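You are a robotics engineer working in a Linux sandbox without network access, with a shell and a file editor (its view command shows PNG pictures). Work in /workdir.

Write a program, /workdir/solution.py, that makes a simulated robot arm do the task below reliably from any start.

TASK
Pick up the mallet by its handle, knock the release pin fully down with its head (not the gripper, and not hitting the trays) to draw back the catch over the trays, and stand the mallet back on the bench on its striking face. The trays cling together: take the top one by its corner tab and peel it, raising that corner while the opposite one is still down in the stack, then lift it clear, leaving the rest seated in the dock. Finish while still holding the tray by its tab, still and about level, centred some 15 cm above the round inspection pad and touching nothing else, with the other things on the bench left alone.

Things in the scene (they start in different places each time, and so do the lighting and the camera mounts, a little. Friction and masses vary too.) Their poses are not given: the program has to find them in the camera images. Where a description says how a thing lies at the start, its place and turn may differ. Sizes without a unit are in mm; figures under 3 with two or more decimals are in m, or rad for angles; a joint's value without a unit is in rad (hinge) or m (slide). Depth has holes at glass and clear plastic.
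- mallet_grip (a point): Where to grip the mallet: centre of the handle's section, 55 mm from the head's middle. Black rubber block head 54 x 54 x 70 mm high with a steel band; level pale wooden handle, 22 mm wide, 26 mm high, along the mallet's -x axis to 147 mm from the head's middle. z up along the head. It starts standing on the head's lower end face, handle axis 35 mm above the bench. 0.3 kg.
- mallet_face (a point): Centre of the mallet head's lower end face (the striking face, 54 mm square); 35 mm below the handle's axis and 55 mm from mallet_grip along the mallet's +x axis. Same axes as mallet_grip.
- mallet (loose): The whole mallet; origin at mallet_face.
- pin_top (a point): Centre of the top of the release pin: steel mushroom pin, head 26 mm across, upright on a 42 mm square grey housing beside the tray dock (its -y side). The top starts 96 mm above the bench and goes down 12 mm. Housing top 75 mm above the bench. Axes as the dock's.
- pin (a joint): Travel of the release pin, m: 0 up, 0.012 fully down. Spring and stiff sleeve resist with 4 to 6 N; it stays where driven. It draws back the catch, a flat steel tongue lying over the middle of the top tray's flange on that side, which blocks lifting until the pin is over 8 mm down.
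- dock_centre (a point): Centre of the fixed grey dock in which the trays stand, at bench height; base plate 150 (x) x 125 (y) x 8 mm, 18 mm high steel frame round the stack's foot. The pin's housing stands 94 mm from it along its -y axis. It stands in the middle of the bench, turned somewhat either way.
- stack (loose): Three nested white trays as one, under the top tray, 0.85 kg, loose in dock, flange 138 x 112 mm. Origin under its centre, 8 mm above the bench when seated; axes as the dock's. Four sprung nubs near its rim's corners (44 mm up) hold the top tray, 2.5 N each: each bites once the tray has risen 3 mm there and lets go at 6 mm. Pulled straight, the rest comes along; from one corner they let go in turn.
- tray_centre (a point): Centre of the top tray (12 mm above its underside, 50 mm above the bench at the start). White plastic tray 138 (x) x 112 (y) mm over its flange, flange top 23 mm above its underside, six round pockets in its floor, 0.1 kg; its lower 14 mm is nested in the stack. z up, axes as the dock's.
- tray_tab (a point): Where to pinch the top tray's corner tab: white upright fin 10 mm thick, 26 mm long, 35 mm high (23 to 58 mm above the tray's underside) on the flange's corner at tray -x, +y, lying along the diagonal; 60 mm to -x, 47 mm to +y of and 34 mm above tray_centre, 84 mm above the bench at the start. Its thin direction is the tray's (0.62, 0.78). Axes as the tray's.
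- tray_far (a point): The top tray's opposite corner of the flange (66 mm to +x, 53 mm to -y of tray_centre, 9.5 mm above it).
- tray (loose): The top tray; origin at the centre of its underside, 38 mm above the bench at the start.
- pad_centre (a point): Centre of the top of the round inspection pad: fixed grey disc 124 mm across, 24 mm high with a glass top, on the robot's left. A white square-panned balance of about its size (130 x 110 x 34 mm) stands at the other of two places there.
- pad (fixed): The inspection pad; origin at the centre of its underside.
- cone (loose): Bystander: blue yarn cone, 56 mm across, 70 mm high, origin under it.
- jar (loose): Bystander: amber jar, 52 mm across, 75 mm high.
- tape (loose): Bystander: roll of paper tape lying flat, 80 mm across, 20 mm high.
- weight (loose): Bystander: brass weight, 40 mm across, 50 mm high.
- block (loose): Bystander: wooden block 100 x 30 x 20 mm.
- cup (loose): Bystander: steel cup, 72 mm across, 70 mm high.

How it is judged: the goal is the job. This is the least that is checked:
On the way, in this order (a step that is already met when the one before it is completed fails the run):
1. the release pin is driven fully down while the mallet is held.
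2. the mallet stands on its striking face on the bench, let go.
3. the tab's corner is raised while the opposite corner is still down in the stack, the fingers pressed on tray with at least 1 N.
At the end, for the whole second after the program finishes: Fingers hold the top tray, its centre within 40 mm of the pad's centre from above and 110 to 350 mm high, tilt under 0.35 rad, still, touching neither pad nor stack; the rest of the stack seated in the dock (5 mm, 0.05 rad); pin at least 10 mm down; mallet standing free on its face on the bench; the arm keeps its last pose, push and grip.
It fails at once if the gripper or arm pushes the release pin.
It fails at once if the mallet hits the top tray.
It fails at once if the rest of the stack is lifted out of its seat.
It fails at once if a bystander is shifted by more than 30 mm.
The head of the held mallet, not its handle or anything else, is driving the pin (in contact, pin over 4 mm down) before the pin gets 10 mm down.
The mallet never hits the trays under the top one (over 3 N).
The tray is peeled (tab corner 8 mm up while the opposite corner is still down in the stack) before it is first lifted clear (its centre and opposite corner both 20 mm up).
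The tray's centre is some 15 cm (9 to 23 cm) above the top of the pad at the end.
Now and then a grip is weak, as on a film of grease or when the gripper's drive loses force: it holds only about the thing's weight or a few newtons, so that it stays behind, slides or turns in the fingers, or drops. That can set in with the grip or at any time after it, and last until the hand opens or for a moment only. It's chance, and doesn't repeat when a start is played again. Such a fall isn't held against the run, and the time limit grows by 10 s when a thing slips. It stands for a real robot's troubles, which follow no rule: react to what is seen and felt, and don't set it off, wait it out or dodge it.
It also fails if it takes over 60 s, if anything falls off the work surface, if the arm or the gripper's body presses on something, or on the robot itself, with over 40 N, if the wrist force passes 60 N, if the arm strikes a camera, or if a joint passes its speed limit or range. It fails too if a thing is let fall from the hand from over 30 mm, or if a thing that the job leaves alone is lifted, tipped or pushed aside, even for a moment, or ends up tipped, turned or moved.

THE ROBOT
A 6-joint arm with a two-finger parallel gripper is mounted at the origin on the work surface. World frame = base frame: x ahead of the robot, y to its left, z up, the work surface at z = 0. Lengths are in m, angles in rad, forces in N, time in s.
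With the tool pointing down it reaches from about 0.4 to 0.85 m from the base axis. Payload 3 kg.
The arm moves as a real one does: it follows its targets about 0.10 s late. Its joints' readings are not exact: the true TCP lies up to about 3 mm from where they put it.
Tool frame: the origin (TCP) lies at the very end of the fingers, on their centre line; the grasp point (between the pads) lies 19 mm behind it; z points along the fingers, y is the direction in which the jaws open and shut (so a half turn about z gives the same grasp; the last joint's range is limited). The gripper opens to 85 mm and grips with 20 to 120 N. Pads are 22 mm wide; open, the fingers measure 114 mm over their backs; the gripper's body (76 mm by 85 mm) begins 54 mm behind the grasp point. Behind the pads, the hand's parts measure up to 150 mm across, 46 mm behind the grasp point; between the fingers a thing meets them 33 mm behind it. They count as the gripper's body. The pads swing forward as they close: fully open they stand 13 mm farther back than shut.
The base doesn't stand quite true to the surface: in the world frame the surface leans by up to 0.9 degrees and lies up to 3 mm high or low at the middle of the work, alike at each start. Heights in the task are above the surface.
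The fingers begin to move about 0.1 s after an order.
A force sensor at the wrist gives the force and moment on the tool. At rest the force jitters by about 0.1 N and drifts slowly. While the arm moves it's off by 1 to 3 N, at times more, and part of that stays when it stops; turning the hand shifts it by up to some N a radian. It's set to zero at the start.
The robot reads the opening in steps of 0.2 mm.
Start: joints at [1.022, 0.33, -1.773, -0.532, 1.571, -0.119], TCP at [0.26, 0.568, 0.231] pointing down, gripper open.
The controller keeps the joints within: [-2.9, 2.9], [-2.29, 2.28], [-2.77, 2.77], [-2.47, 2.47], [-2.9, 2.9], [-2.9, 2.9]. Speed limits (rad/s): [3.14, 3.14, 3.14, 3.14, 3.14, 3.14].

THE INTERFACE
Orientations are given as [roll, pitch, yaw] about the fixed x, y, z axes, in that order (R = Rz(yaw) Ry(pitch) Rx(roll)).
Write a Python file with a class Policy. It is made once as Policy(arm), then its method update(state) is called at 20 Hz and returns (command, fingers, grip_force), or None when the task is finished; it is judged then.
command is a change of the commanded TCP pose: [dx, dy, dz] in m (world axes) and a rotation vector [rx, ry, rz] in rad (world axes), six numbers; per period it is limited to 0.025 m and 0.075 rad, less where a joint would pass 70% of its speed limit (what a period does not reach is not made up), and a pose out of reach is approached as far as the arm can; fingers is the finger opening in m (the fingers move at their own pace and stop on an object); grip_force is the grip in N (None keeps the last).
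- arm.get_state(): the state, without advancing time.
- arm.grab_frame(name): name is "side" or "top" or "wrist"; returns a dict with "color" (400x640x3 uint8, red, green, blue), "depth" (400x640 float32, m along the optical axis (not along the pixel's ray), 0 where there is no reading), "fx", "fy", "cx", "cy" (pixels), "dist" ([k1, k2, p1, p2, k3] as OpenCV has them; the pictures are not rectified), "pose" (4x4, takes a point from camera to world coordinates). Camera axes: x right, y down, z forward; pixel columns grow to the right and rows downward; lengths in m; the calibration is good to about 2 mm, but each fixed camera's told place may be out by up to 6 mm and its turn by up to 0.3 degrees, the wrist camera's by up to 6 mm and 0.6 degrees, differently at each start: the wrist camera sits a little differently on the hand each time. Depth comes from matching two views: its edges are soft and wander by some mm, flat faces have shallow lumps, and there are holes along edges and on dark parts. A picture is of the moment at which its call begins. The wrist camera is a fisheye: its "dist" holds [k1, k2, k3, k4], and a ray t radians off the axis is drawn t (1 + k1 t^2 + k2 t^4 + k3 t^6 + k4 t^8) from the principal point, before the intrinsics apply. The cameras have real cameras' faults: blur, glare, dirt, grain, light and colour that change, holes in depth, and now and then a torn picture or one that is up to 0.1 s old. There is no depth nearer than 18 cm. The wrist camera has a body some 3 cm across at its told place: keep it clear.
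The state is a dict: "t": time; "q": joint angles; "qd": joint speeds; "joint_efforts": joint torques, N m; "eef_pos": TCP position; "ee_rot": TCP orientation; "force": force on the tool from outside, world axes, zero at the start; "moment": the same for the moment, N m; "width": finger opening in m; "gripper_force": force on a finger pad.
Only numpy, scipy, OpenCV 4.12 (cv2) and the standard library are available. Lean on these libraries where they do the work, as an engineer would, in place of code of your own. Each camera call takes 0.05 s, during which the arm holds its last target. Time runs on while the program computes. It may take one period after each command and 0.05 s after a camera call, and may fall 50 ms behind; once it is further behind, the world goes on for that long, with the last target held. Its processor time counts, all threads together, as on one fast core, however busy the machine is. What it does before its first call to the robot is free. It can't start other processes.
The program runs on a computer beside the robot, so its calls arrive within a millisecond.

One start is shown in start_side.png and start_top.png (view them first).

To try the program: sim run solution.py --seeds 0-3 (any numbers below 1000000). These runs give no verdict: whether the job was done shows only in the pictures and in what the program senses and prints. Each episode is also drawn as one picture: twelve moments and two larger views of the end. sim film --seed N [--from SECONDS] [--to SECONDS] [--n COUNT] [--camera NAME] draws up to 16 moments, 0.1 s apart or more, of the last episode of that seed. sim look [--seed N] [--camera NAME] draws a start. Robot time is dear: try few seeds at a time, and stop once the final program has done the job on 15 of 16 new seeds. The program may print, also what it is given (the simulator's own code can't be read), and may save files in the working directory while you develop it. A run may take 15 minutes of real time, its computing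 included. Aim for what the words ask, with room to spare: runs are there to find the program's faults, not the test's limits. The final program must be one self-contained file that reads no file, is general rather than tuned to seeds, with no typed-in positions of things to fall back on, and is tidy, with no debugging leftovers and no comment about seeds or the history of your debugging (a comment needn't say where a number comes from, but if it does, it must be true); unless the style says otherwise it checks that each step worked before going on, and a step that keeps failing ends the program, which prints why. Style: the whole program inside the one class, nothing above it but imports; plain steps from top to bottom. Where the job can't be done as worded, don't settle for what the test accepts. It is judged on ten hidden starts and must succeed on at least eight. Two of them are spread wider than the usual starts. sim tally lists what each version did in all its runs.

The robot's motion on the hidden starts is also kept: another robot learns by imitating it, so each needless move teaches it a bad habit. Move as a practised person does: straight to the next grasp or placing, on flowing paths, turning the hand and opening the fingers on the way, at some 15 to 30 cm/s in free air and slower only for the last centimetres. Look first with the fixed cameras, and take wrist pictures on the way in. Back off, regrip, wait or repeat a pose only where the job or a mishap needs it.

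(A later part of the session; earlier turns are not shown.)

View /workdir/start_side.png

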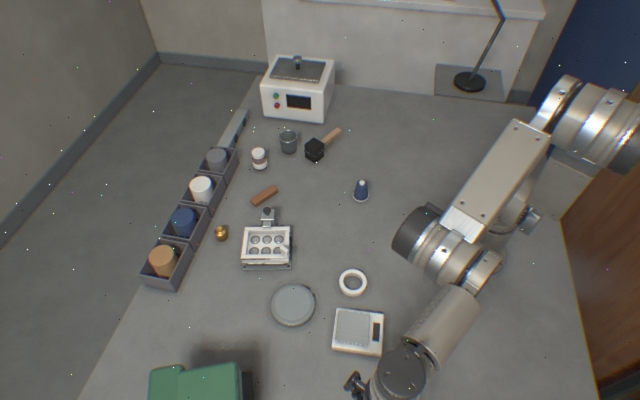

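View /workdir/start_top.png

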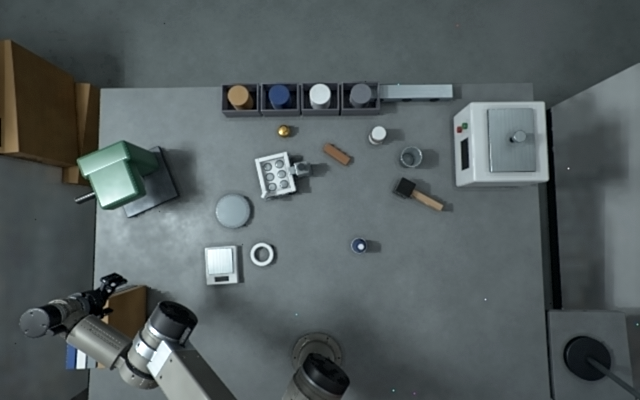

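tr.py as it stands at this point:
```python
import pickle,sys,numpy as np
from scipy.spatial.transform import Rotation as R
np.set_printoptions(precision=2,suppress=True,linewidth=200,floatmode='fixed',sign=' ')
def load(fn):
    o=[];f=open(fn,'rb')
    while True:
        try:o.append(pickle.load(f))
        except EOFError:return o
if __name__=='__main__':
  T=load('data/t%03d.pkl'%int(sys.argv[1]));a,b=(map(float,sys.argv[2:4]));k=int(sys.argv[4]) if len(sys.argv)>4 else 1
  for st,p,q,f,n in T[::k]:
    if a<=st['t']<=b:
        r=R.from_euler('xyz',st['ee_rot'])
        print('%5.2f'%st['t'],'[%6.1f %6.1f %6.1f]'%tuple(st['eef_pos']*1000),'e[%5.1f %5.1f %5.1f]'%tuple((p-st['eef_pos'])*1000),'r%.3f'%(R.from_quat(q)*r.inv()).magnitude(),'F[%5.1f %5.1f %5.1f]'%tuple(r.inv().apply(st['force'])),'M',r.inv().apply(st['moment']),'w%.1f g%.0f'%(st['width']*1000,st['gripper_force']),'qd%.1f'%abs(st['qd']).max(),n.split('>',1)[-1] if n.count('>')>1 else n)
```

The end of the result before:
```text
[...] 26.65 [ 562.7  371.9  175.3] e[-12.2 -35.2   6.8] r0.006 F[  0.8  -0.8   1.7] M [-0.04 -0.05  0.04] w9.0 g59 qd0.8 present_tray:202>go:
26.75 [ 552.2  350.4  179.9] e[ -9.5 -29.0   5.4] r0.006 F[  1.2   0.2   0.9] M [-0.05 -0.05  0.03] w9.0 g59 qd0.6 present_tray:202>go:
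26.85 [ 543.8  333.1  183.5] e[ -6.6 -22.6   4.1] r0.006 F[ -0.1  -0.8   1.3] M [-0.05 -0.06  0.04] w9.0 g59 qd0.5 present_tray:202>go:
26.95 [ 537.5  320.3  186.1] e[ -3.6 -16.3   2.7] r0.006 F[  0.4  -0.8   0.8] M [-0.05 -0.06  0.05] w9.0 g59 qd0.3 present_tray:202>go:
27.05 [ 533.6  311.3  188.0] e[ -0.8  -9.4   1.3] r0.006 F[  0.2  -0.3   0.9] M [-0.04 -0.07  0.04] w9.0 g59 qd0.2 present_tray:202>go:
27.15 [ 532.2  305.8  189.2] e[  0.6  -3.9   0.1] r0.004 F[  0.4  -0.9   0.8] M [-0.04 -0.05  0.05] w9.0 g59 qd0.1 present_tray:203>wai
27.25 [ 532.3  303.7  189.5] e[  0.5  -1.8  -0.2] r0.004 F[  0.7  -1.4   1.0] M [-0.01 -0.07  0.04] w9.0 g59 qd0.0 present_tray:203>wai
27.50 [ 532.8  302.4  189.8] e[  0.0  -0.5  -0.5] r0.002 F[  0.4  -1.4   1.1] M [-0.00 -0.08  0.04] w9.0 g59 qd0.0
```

```bash
cd /workdir; cat > peel.py <<'E'
from tr import *
import sys
for r in map(int,sys.argv[1:]):
    T=load('data/t%03d.pkl'%r);seg=[];segs=[]
    for x in T:
        if x[4].count('>')==1 and 'peel_and_lift' in x[4]: seg.append(x)
        elif seg: segs.append(seg);seg=[]
    for seg in segs:
        if len(seg)<10: continue
        o=[]
        for st,*_ in seg:
            R_=R.from_euler('xyz',st['ee_rot']);o.append([(st['eef_pos']+R_.apply(v))[2]*1000 for v in ([-.008,0,.008],[.16,0,.008])]+[st['force'][2]])
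        o=np.array(o);o[:,:2]-=o[0,:2];print(r);print('\n'.join(' '.join('%5.1f'%v for v in row) for row in o.T))
    dips=[(round(st['t'],2),round(st['gripper_force']),n.split('>')[1].split(':')[0]) for st,p,q,f,n in T if f==0 and '>' in n and 'close_on' not in n and 'recover' not in n and st['gripper_force']<(88 if st['width']>.015 else 54)]
    if dips: print(r,'dips',dips[:12])
E
python3 peel.py 2 4 5 6 8 9 10 12 13 15; python3 tr.py 12 14.5 16 | cut -c1-135
```

View /workdir/pics/film_19_13.png

```text
2
  0.0  -0.0  -0.0  -0.0  -0.1  -0.3  -0.1   0.1   0.5   1.6   3.3   5.0   6.6   8.4  10.3  11.9  13.5  15.4
  0.0  -0.0  -0.0  -0.0  -0.2  -0.9  -1.8  -3.4  -5.2  -6.1  -6.4  -6.9  -7.5  -7.5  -7.5  -7.6  -7.5  -7.0
  1.4   1.5   1.5   1.9  15.2  25.8  21.9  11.6   7.1   5.3   4.4   1.0   1.0   2.1   3.4   1.8   0.8   0.4
4
  0.0  -0.1  -0.1  -0.1  -0.1  -0.1   0.1   0.6   2.0   3.5   5.1   6.9   8.9  10.8  12.5  14.0  15.4  16.5
  0.0  -0.0   0.0  -0.0  -0.3  -1.1  -2.2  -3.8  -4.2  -4.5  -5.1  -5.4  -5.4  -5.5  -5.5  -5.6  -5.6  -5.6
  3.5   8.4   8.6   8.6  16.8  21.4  11.0   6.2   5.3   3.4   0.6   2.9   2.4   2.6   0.6   0.9   1.0   2.2
5
  0.0  -0.1  -0.1  -0.1  -0.2  -0.1  -0.0   0.7   2.2   3.7   5.3   7.2   9.2  11.1  12.8  14.3  15.6  16.6
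  0.0  -0.1  -0.1  -0.1  -0.6  -1.5  -2.8  -3.9  -4.2  -4.6  -5.1  -5.3  -5.3  -5.3  -5.5  -5.6  -5.6  -5.8
  0.1   5.2   6.7   7.3  19.1  17.2   5.4   7.1   6.0   0.7   0.4   1.5   3.4   2.5   1.4   1.1   1.5   1.9
6
  0.0   0.0  -0.0  -0.1  -0.2  -0.1   0.0   0.3   1.1   2.2   3.3   4.5   5.7   7.2   8.6  10.0  11.3  12.5  13.7  14.7  15.7  16.7  17.8  18.9
  0.0   0.0   0.0  -0.1  -0.5  -1.1  -1.9  -2.7  -3.0  -3.2  -3.4  -3.7  -4.0  -4.0  -4.1  -4.3  -4.4  -4.7  -4.9  -5.1  -5.2  -5.1  -4.9  -4.5
  1.1   1.3   1.2   4.4  26.6  20.1  10.8   8.4   7.8   6.5   5.6   4.2   1.5   1.8   1.4   0.8   1.0   0.5   0.5   4.3   3.5   1.6   1.4   0.7
8
  0.0  -0.0   0.0  -0.0  -0.1  -0.2  -0.1   0.1   0.7   1.8   3.0   4.4   5.6   6.8   8.2   9.6  11.0  12.5  14.3  16.1  17.6  18.9  20.0  20.9
  0.0  -0.0   0.0   0.0  -0.2  -0.5  -1.0  -2.0  -2.6  -2.7  -2.9  -2.9  -3.2  -3.5  -3.6  -3.7  -3.8  -3.9  -3.7  -3.1  -2.8  -2.6  -2.3  -2.0
  1.6   1.7   1.8   2.3  22.1  17.8  13.9   6.8   6.7   6.1   5.8   5.6   2.4   1.3   1.4   1.2   1.2  -0.2   2.7   1.8   0.4  -0.7  -1.4  -1.5
9
  0.0  -0.0  -0.0  -0.0  -0.2  -0.1  -0.0   0.1   0.8   1.6   2.8   3.9   5.1   6.4   7.8   9.2  10.6  11.8  12.9  14.0  15.1  16.1  17.3  18.5
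  0.0  -0.0  -0.0  -0.0  -0.6  -1.1  -1.9  -2.9  -3.4  -3.9  -4.0  -4.4  -4.8  -5.1  -5.1  -5.3  -5.4  -5.7  -5.9  -6.0  -6.0  -6.0  -5.6  -5.1
  0.8   0.8   0.8   2.8  37.6  31.8  19.5   9.3   7.9   5.4   4.8   1.5   0.5   0.9   0.7   1.2   0.5  -0.3   2.2   2.5   1.7   0.8   0.2  -0.9
10
  0.0   0.0   0.0   0.0  -0.2  -0.3  -0.1  -0.0   0.2   0.8   1.9   3.0   4.3   5.4   6.6   8.0   9.3  10.6  11.9  13.5  15.4  17.2  18.6  19.6
  0.0   0.0   0.0   0.0  -0.3  -0.7  -1.1  -2.0  -3.1  -4.1  -4.3  -4.6  -4.8  -5.3  -5.8  -5.9  -6.0  -6.2  -6.3  -6.1  -5.5  -4.6  -4.0  -3.6
  1.8   1.8   1.9   1.6  23.0  34.7  22.9  14.1   8.8   7.0   6.9   6.2   5.1  -0.1   0.4   1.1   1.3  -0.1  -0.2  -1.7   0.5  -1.1  -2.7  -2.7
12
  0.0  -0.0   0.6   1.0   0.8   1.0   2.0   3.2   4.3   5.3   6.6   7.9   9.3  10.6  12.1  13.9  15.4  16.8  18.2  19.4  20.6  21.5  22.4  23.2  24.1
  0.0  -0.0   0.7   0.7  -0.3  -0.8  -0.4   0.2   0.6   0.5   0.6   0.5   0.5   0.3   0.3   0.8   0.9   0.9   0.9   0.8   0.7   0.6   0.5   0.5   0.8
  0.9   1.1  -0.5  -0.8   0.6   1.7  -0.4  -1.3  -5.3  -6.1  -6.0  -5.8  -7.3  -7.3  -4.5  -1.8  -2.5  -1.6  -1.5  -1.6  -1.3  -0.6  -0.4  -0.9  -1.1
12 dips [(6.37, 14, 'knock_pin')]
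13
  0.0  -0.0   0.6   1.2   1.4   1.8   2.2   3.1   4.5   5.9   7.4   8.8  10.2  11.6  13.1  14.6  16.3  17.7  19.0  20.2  21.4  22.4  23.5  24.5  25.2
  0.0  -0.0   0.7   1.1   0.9   1.0   1.0   0.9   1.2   1.6   2.0   2.1   2.1   2.1   2.0   2.0   2.3   2.3   2.2   2.1   2.0   2.0   2.1   2.2   2.4
  0.5   0.4  -0.6  -1.5  -1.6  -1.4  -1.6  -2.1  -5.4  -5.4  -5.4  -6.8  -7.3  -7.7  -7.1  -3.7  -3.0  -3.1  -2.8  -2.2  -2.3  -2.0  -1.8  -1.1  -1.0
13 dips [(5.3, 75, 'grasp_mallet'), (5.35, 18, 'grasp_mallet'), (18.3, 11, 'present_tray')]
15
  0.0  -0.0   0.1   0.5   0.5   0.8   1.4   2.7   4.3   5.7   7.5
  0.0  -0.0   0.1   0.4  -0.1  -0.2  -0.4   0.1   0.8   1.1   1.8
  2.7   2.7  -2.0  -0.8  -0.2  -1.3  -1.1  -0.8  -5.2  -5.8  -5.2
15
  0.0  -0.0   0.0   0.6   0.6   0.8   1.2   2.5   4.0   5.8   7.6   9.2  10.8  12.3  13.8  15.4  16.9  18.4  19.7  21.0  22.3  23.5  24.4  25.2  25.7
  0.0  -0.0   0.0   0.4  -0.0  -0.5  -0.8  -0.3   0.4   1.4   2.1   2.4   2.6   2.7   2.7   2.8   3.1   3.1   3.0   2.9   3.0   3.1   3.1   3.0   3.0
  1.9   2.0  -0.1   1.5   2.1   2.7   2.2   1.5   0.1  -0.0  -1.2  -1.4  -1.6  -2.0  -1.4  -1.7  -0.7  -1.0  -0.5  -0.9  -0.6  -0.8  -0.9  -0.7  -0.7
15 dips [(13.12, 25, 'peel_and_lift'), (20.07, 0, 'present_tray')]
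14.52 [ 590.5 -125.4  111.6] e[  3.6  -8.0  25.8] r0.011 F[ -0.6   1.0   3.9] M [-0.05  0.09 -0.01] w20.6 g98 qd0.5 stand_mallet:146>go
14.57 [ 590.7 -125.4  118.8] e[  3.1 -14.7  22.8] r0.010 F[ -0.3  -0.6   2.5] M [ 0.24  0.02  0.08] w20.6 g97 qd0.4 stand_mallet:146>go
14.62 [ 591.3 -126.0  125.2] e[  2.2 -23.0  19.2] r0.010 F[  0.3  -1.5   8.4] M [ 0.14  0.76  0.06] w20.6 g99 qd0.4 stand_mallet:146>go
14.67 [ 591.4 -129.5  130.2] e[  1.7 -30.3  15.6] r0.010 F[ -1.4  -0.7   2.3] M [ 0.10  0.01  0.01] w20.6 g99 qd0.3 stand_mallet:146>go
14.72 [ 591.5 -136.2  134.4] e[  1.2 -36.6  11.3] r0.010 F[ -1.6  -0.6   3.1] M [ 0.08  0.01 -0.00] w20.6 g99 qd0.3 stand_mallet:146>go
14.77 [ 591.7 -145.8  137.9] e[  0.5 -40.9   6.7] r0.010 F[ -1.0  -0.5   2.5] M [ 0.06  0.04  0.01] w20.6 g99 qd0.3 stand_mallet:146>go
14.82 [ 591.8 -157.6  140.8] e[ -0.1 -43.0   2.8] r0.007 F[ -0.8  -1.2   2.7] M [ 0.04  0.06  0.00] w20.6 g99 qd0.4 stand_mallet:146>go
14.87 [ 592.3 -170.9  143.8] e[ -1.0 -42.4  -1.3] r0.005 F[  0.2  -0.8   1.8] M [ 0.03  0.11  0.00] w20.6 g99 qd0.4 stand_mallet:146>go
14.92 [ 592.3 -184.8  144.6] e[ -1.3 -40.0  -2.9] r0.005 F[ -0.5  -0.2   1.7] M [ 0.00  0.15 -0.01] w20.6 g99 qd0.4 stand_mallet:146>go
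14.97 [ 591.8 -198.2  143.9] e[ -1.2 -36.8  -3.0] r0.005 F[ -0.7   0.5   2.8] M [-0.04  0.18 -0.02] w20.6 g99 qd0.4 stand_mallet:146>go
15.02 [ 591.3 -210.6  143.0] e[ -1.0 -33.2  -5.0] r0.017 F[  0.3   1.0   2.4] M [-0.04  0.16 -0.00] w20.6 g99 qd0.3 stand_mallet:151>go
15.12 [ 590.6 -228.9  141.6] e[ -0.5 -22.5  -8.6] r0.029 F[  0.2  -0.4   2.0] M [-0.05  0.08 -0.01] w20.6 g99 qd0.2 stand_mallet:151>go
15.17 [ 591.0 -234.4  140.3] e[ -1.1 -23.0 -14.4] r0.035 F[ -1.3  -0.6   1.7] M [ 0.09  0.01  0.01] w20.6 g99 qd0.3 stand_mallet:151>go
15.22 [ 590.9 -242.1  137.2] e[ -1.2 -19.8 -20.2] r0.035 F[ -1.2  -0.2   0.7] M [-0.02  0.16 -0.02] w20.6 g99 qd0.3 stand_mallet:151>go
15.27 [ 590.7 -249.3  132.0] e[ -1.0 -15.3 -25.7] r0.034 F[  0.1   0.2   1.7] M [-0.05  0.20 -0.00] w20.6 g99 qd0.3 stand_mallet:151>go
15.32 [ 590.5 -255.3  124.8] e[ -0.8 -10.1 -30.9] r0.032 F[  0.2  -0.9   2.6] M [-0.05  0.23 -0.01] w20.6 g99 qd0.4 stand_mallet:151>go
15.37 [ 589.8 -259.4  115.1] e[ -0.2  -6.8 -33.7] r0.029 F[  1.1   0.6   1.3] M [-0.04  0.29 -0.00] w20.6 g99 qd0.5 stand_mallet:151>go
15.42 [ 588.3 -261.0  102.6] e[  1.3  -5.9 -32.9] r0.020 F[  0.2   0.9   2.4] M [-0.06  0.19 -0.01] w20.6 g99 qd0.5 stand_mallet:151>go
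15.47 [ 587.9 -262.0   90.2] e[  1.7  -5.5 -30.8] r0.016 F[  0.2   0.8   2.7] M [-0.02  0.23 -0.00] w20.6 g99 qd0.5 stand_mallet:151>go
15.52 [ 587.9 -262.9   78.3] e[  1.7  -5.2 -27.9] r0.013 F[  1.4  -0.3   2.3] M [ 0.00  0.25 -0.01] w20.6 g99 qd0.5 stand_mallet:151>go
15.57 [ 587.8 -263.5   67.0] e[  1.8  -5.1 -24.5] r0.009 F[  0.5   0.5   3.3] M [ 0.00  0.26  0.00] w20.6 g99 qd0.5 stand_mallet:151>go
15.62 [ 587.7 -264.1   56.9] e[  1.9  -4.9 -21.0] r0.006 F[ -0.0  -0.4   3.6] M [-0.01  0.27 -0.02] w20.6 g99 qd0.4 stand_mallet:151>go
15.67 [ 587.7 -264.6   48.0] e[  2.0  -4.7 -17.4] r0.005 F[  0.0   0.0   3.2] M [ 0.00  0.27 -0.01] w20.6 g99 qd0.4 stand_mallet:151>go
15.72 [ 587.7 -265.1   40.3] e[  2.0  -4.5 -13.9] r0.005 F[  0.0   0.4   4.1] M [ 0.00  0.29  0.01] w20.6 g99 qd0.3 stand_mallet:151>go
15.77 [ 587.7 -265.5   34.0] e[  2.0  -4.1 -10.5] r0.006 F[ -0.4  -0.3   4.0] M [ 0.01  0.25 -0.00] w20.6 g99 qd0.3 stand_mallet:152>go
15.82 [ 588.1 -266.2   29.2] e[  1.6  -3.4  -8.8] r0.006 F[ -1.1  -0.1   3.7] M [ 0.01  0.29 -0.02] w20.6 g99 qd0.2 stand_mallet:152>go
15.87 [ 588.5 -266.9   25.6] e[  1.2  -2.7  -8.2] r0.005 F[ -0.0   0.1   3.4] M [-0.01  0.28 -0.01] w20.6 g99 qd0.2 stand_mallet:152>go
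15.92 [ 588.9 -267.5   22.7] e[  0.9  -2.1  -7.9] r0.003 F[  0.0  -0.2   3.4] M [-0.01  0.27 -0.02] w20.6 g99 qd0.2 stand_mallet:152>go
15.97 [ 589.2 -268.0   19.9] e[  0.6  -1.7  -6.5] r0.002 F[ -0.5  -0.1   3.3] M [-0.01  0.27  0.00] w20.6 g99 qd0.1 stand_mallet:152>go
```

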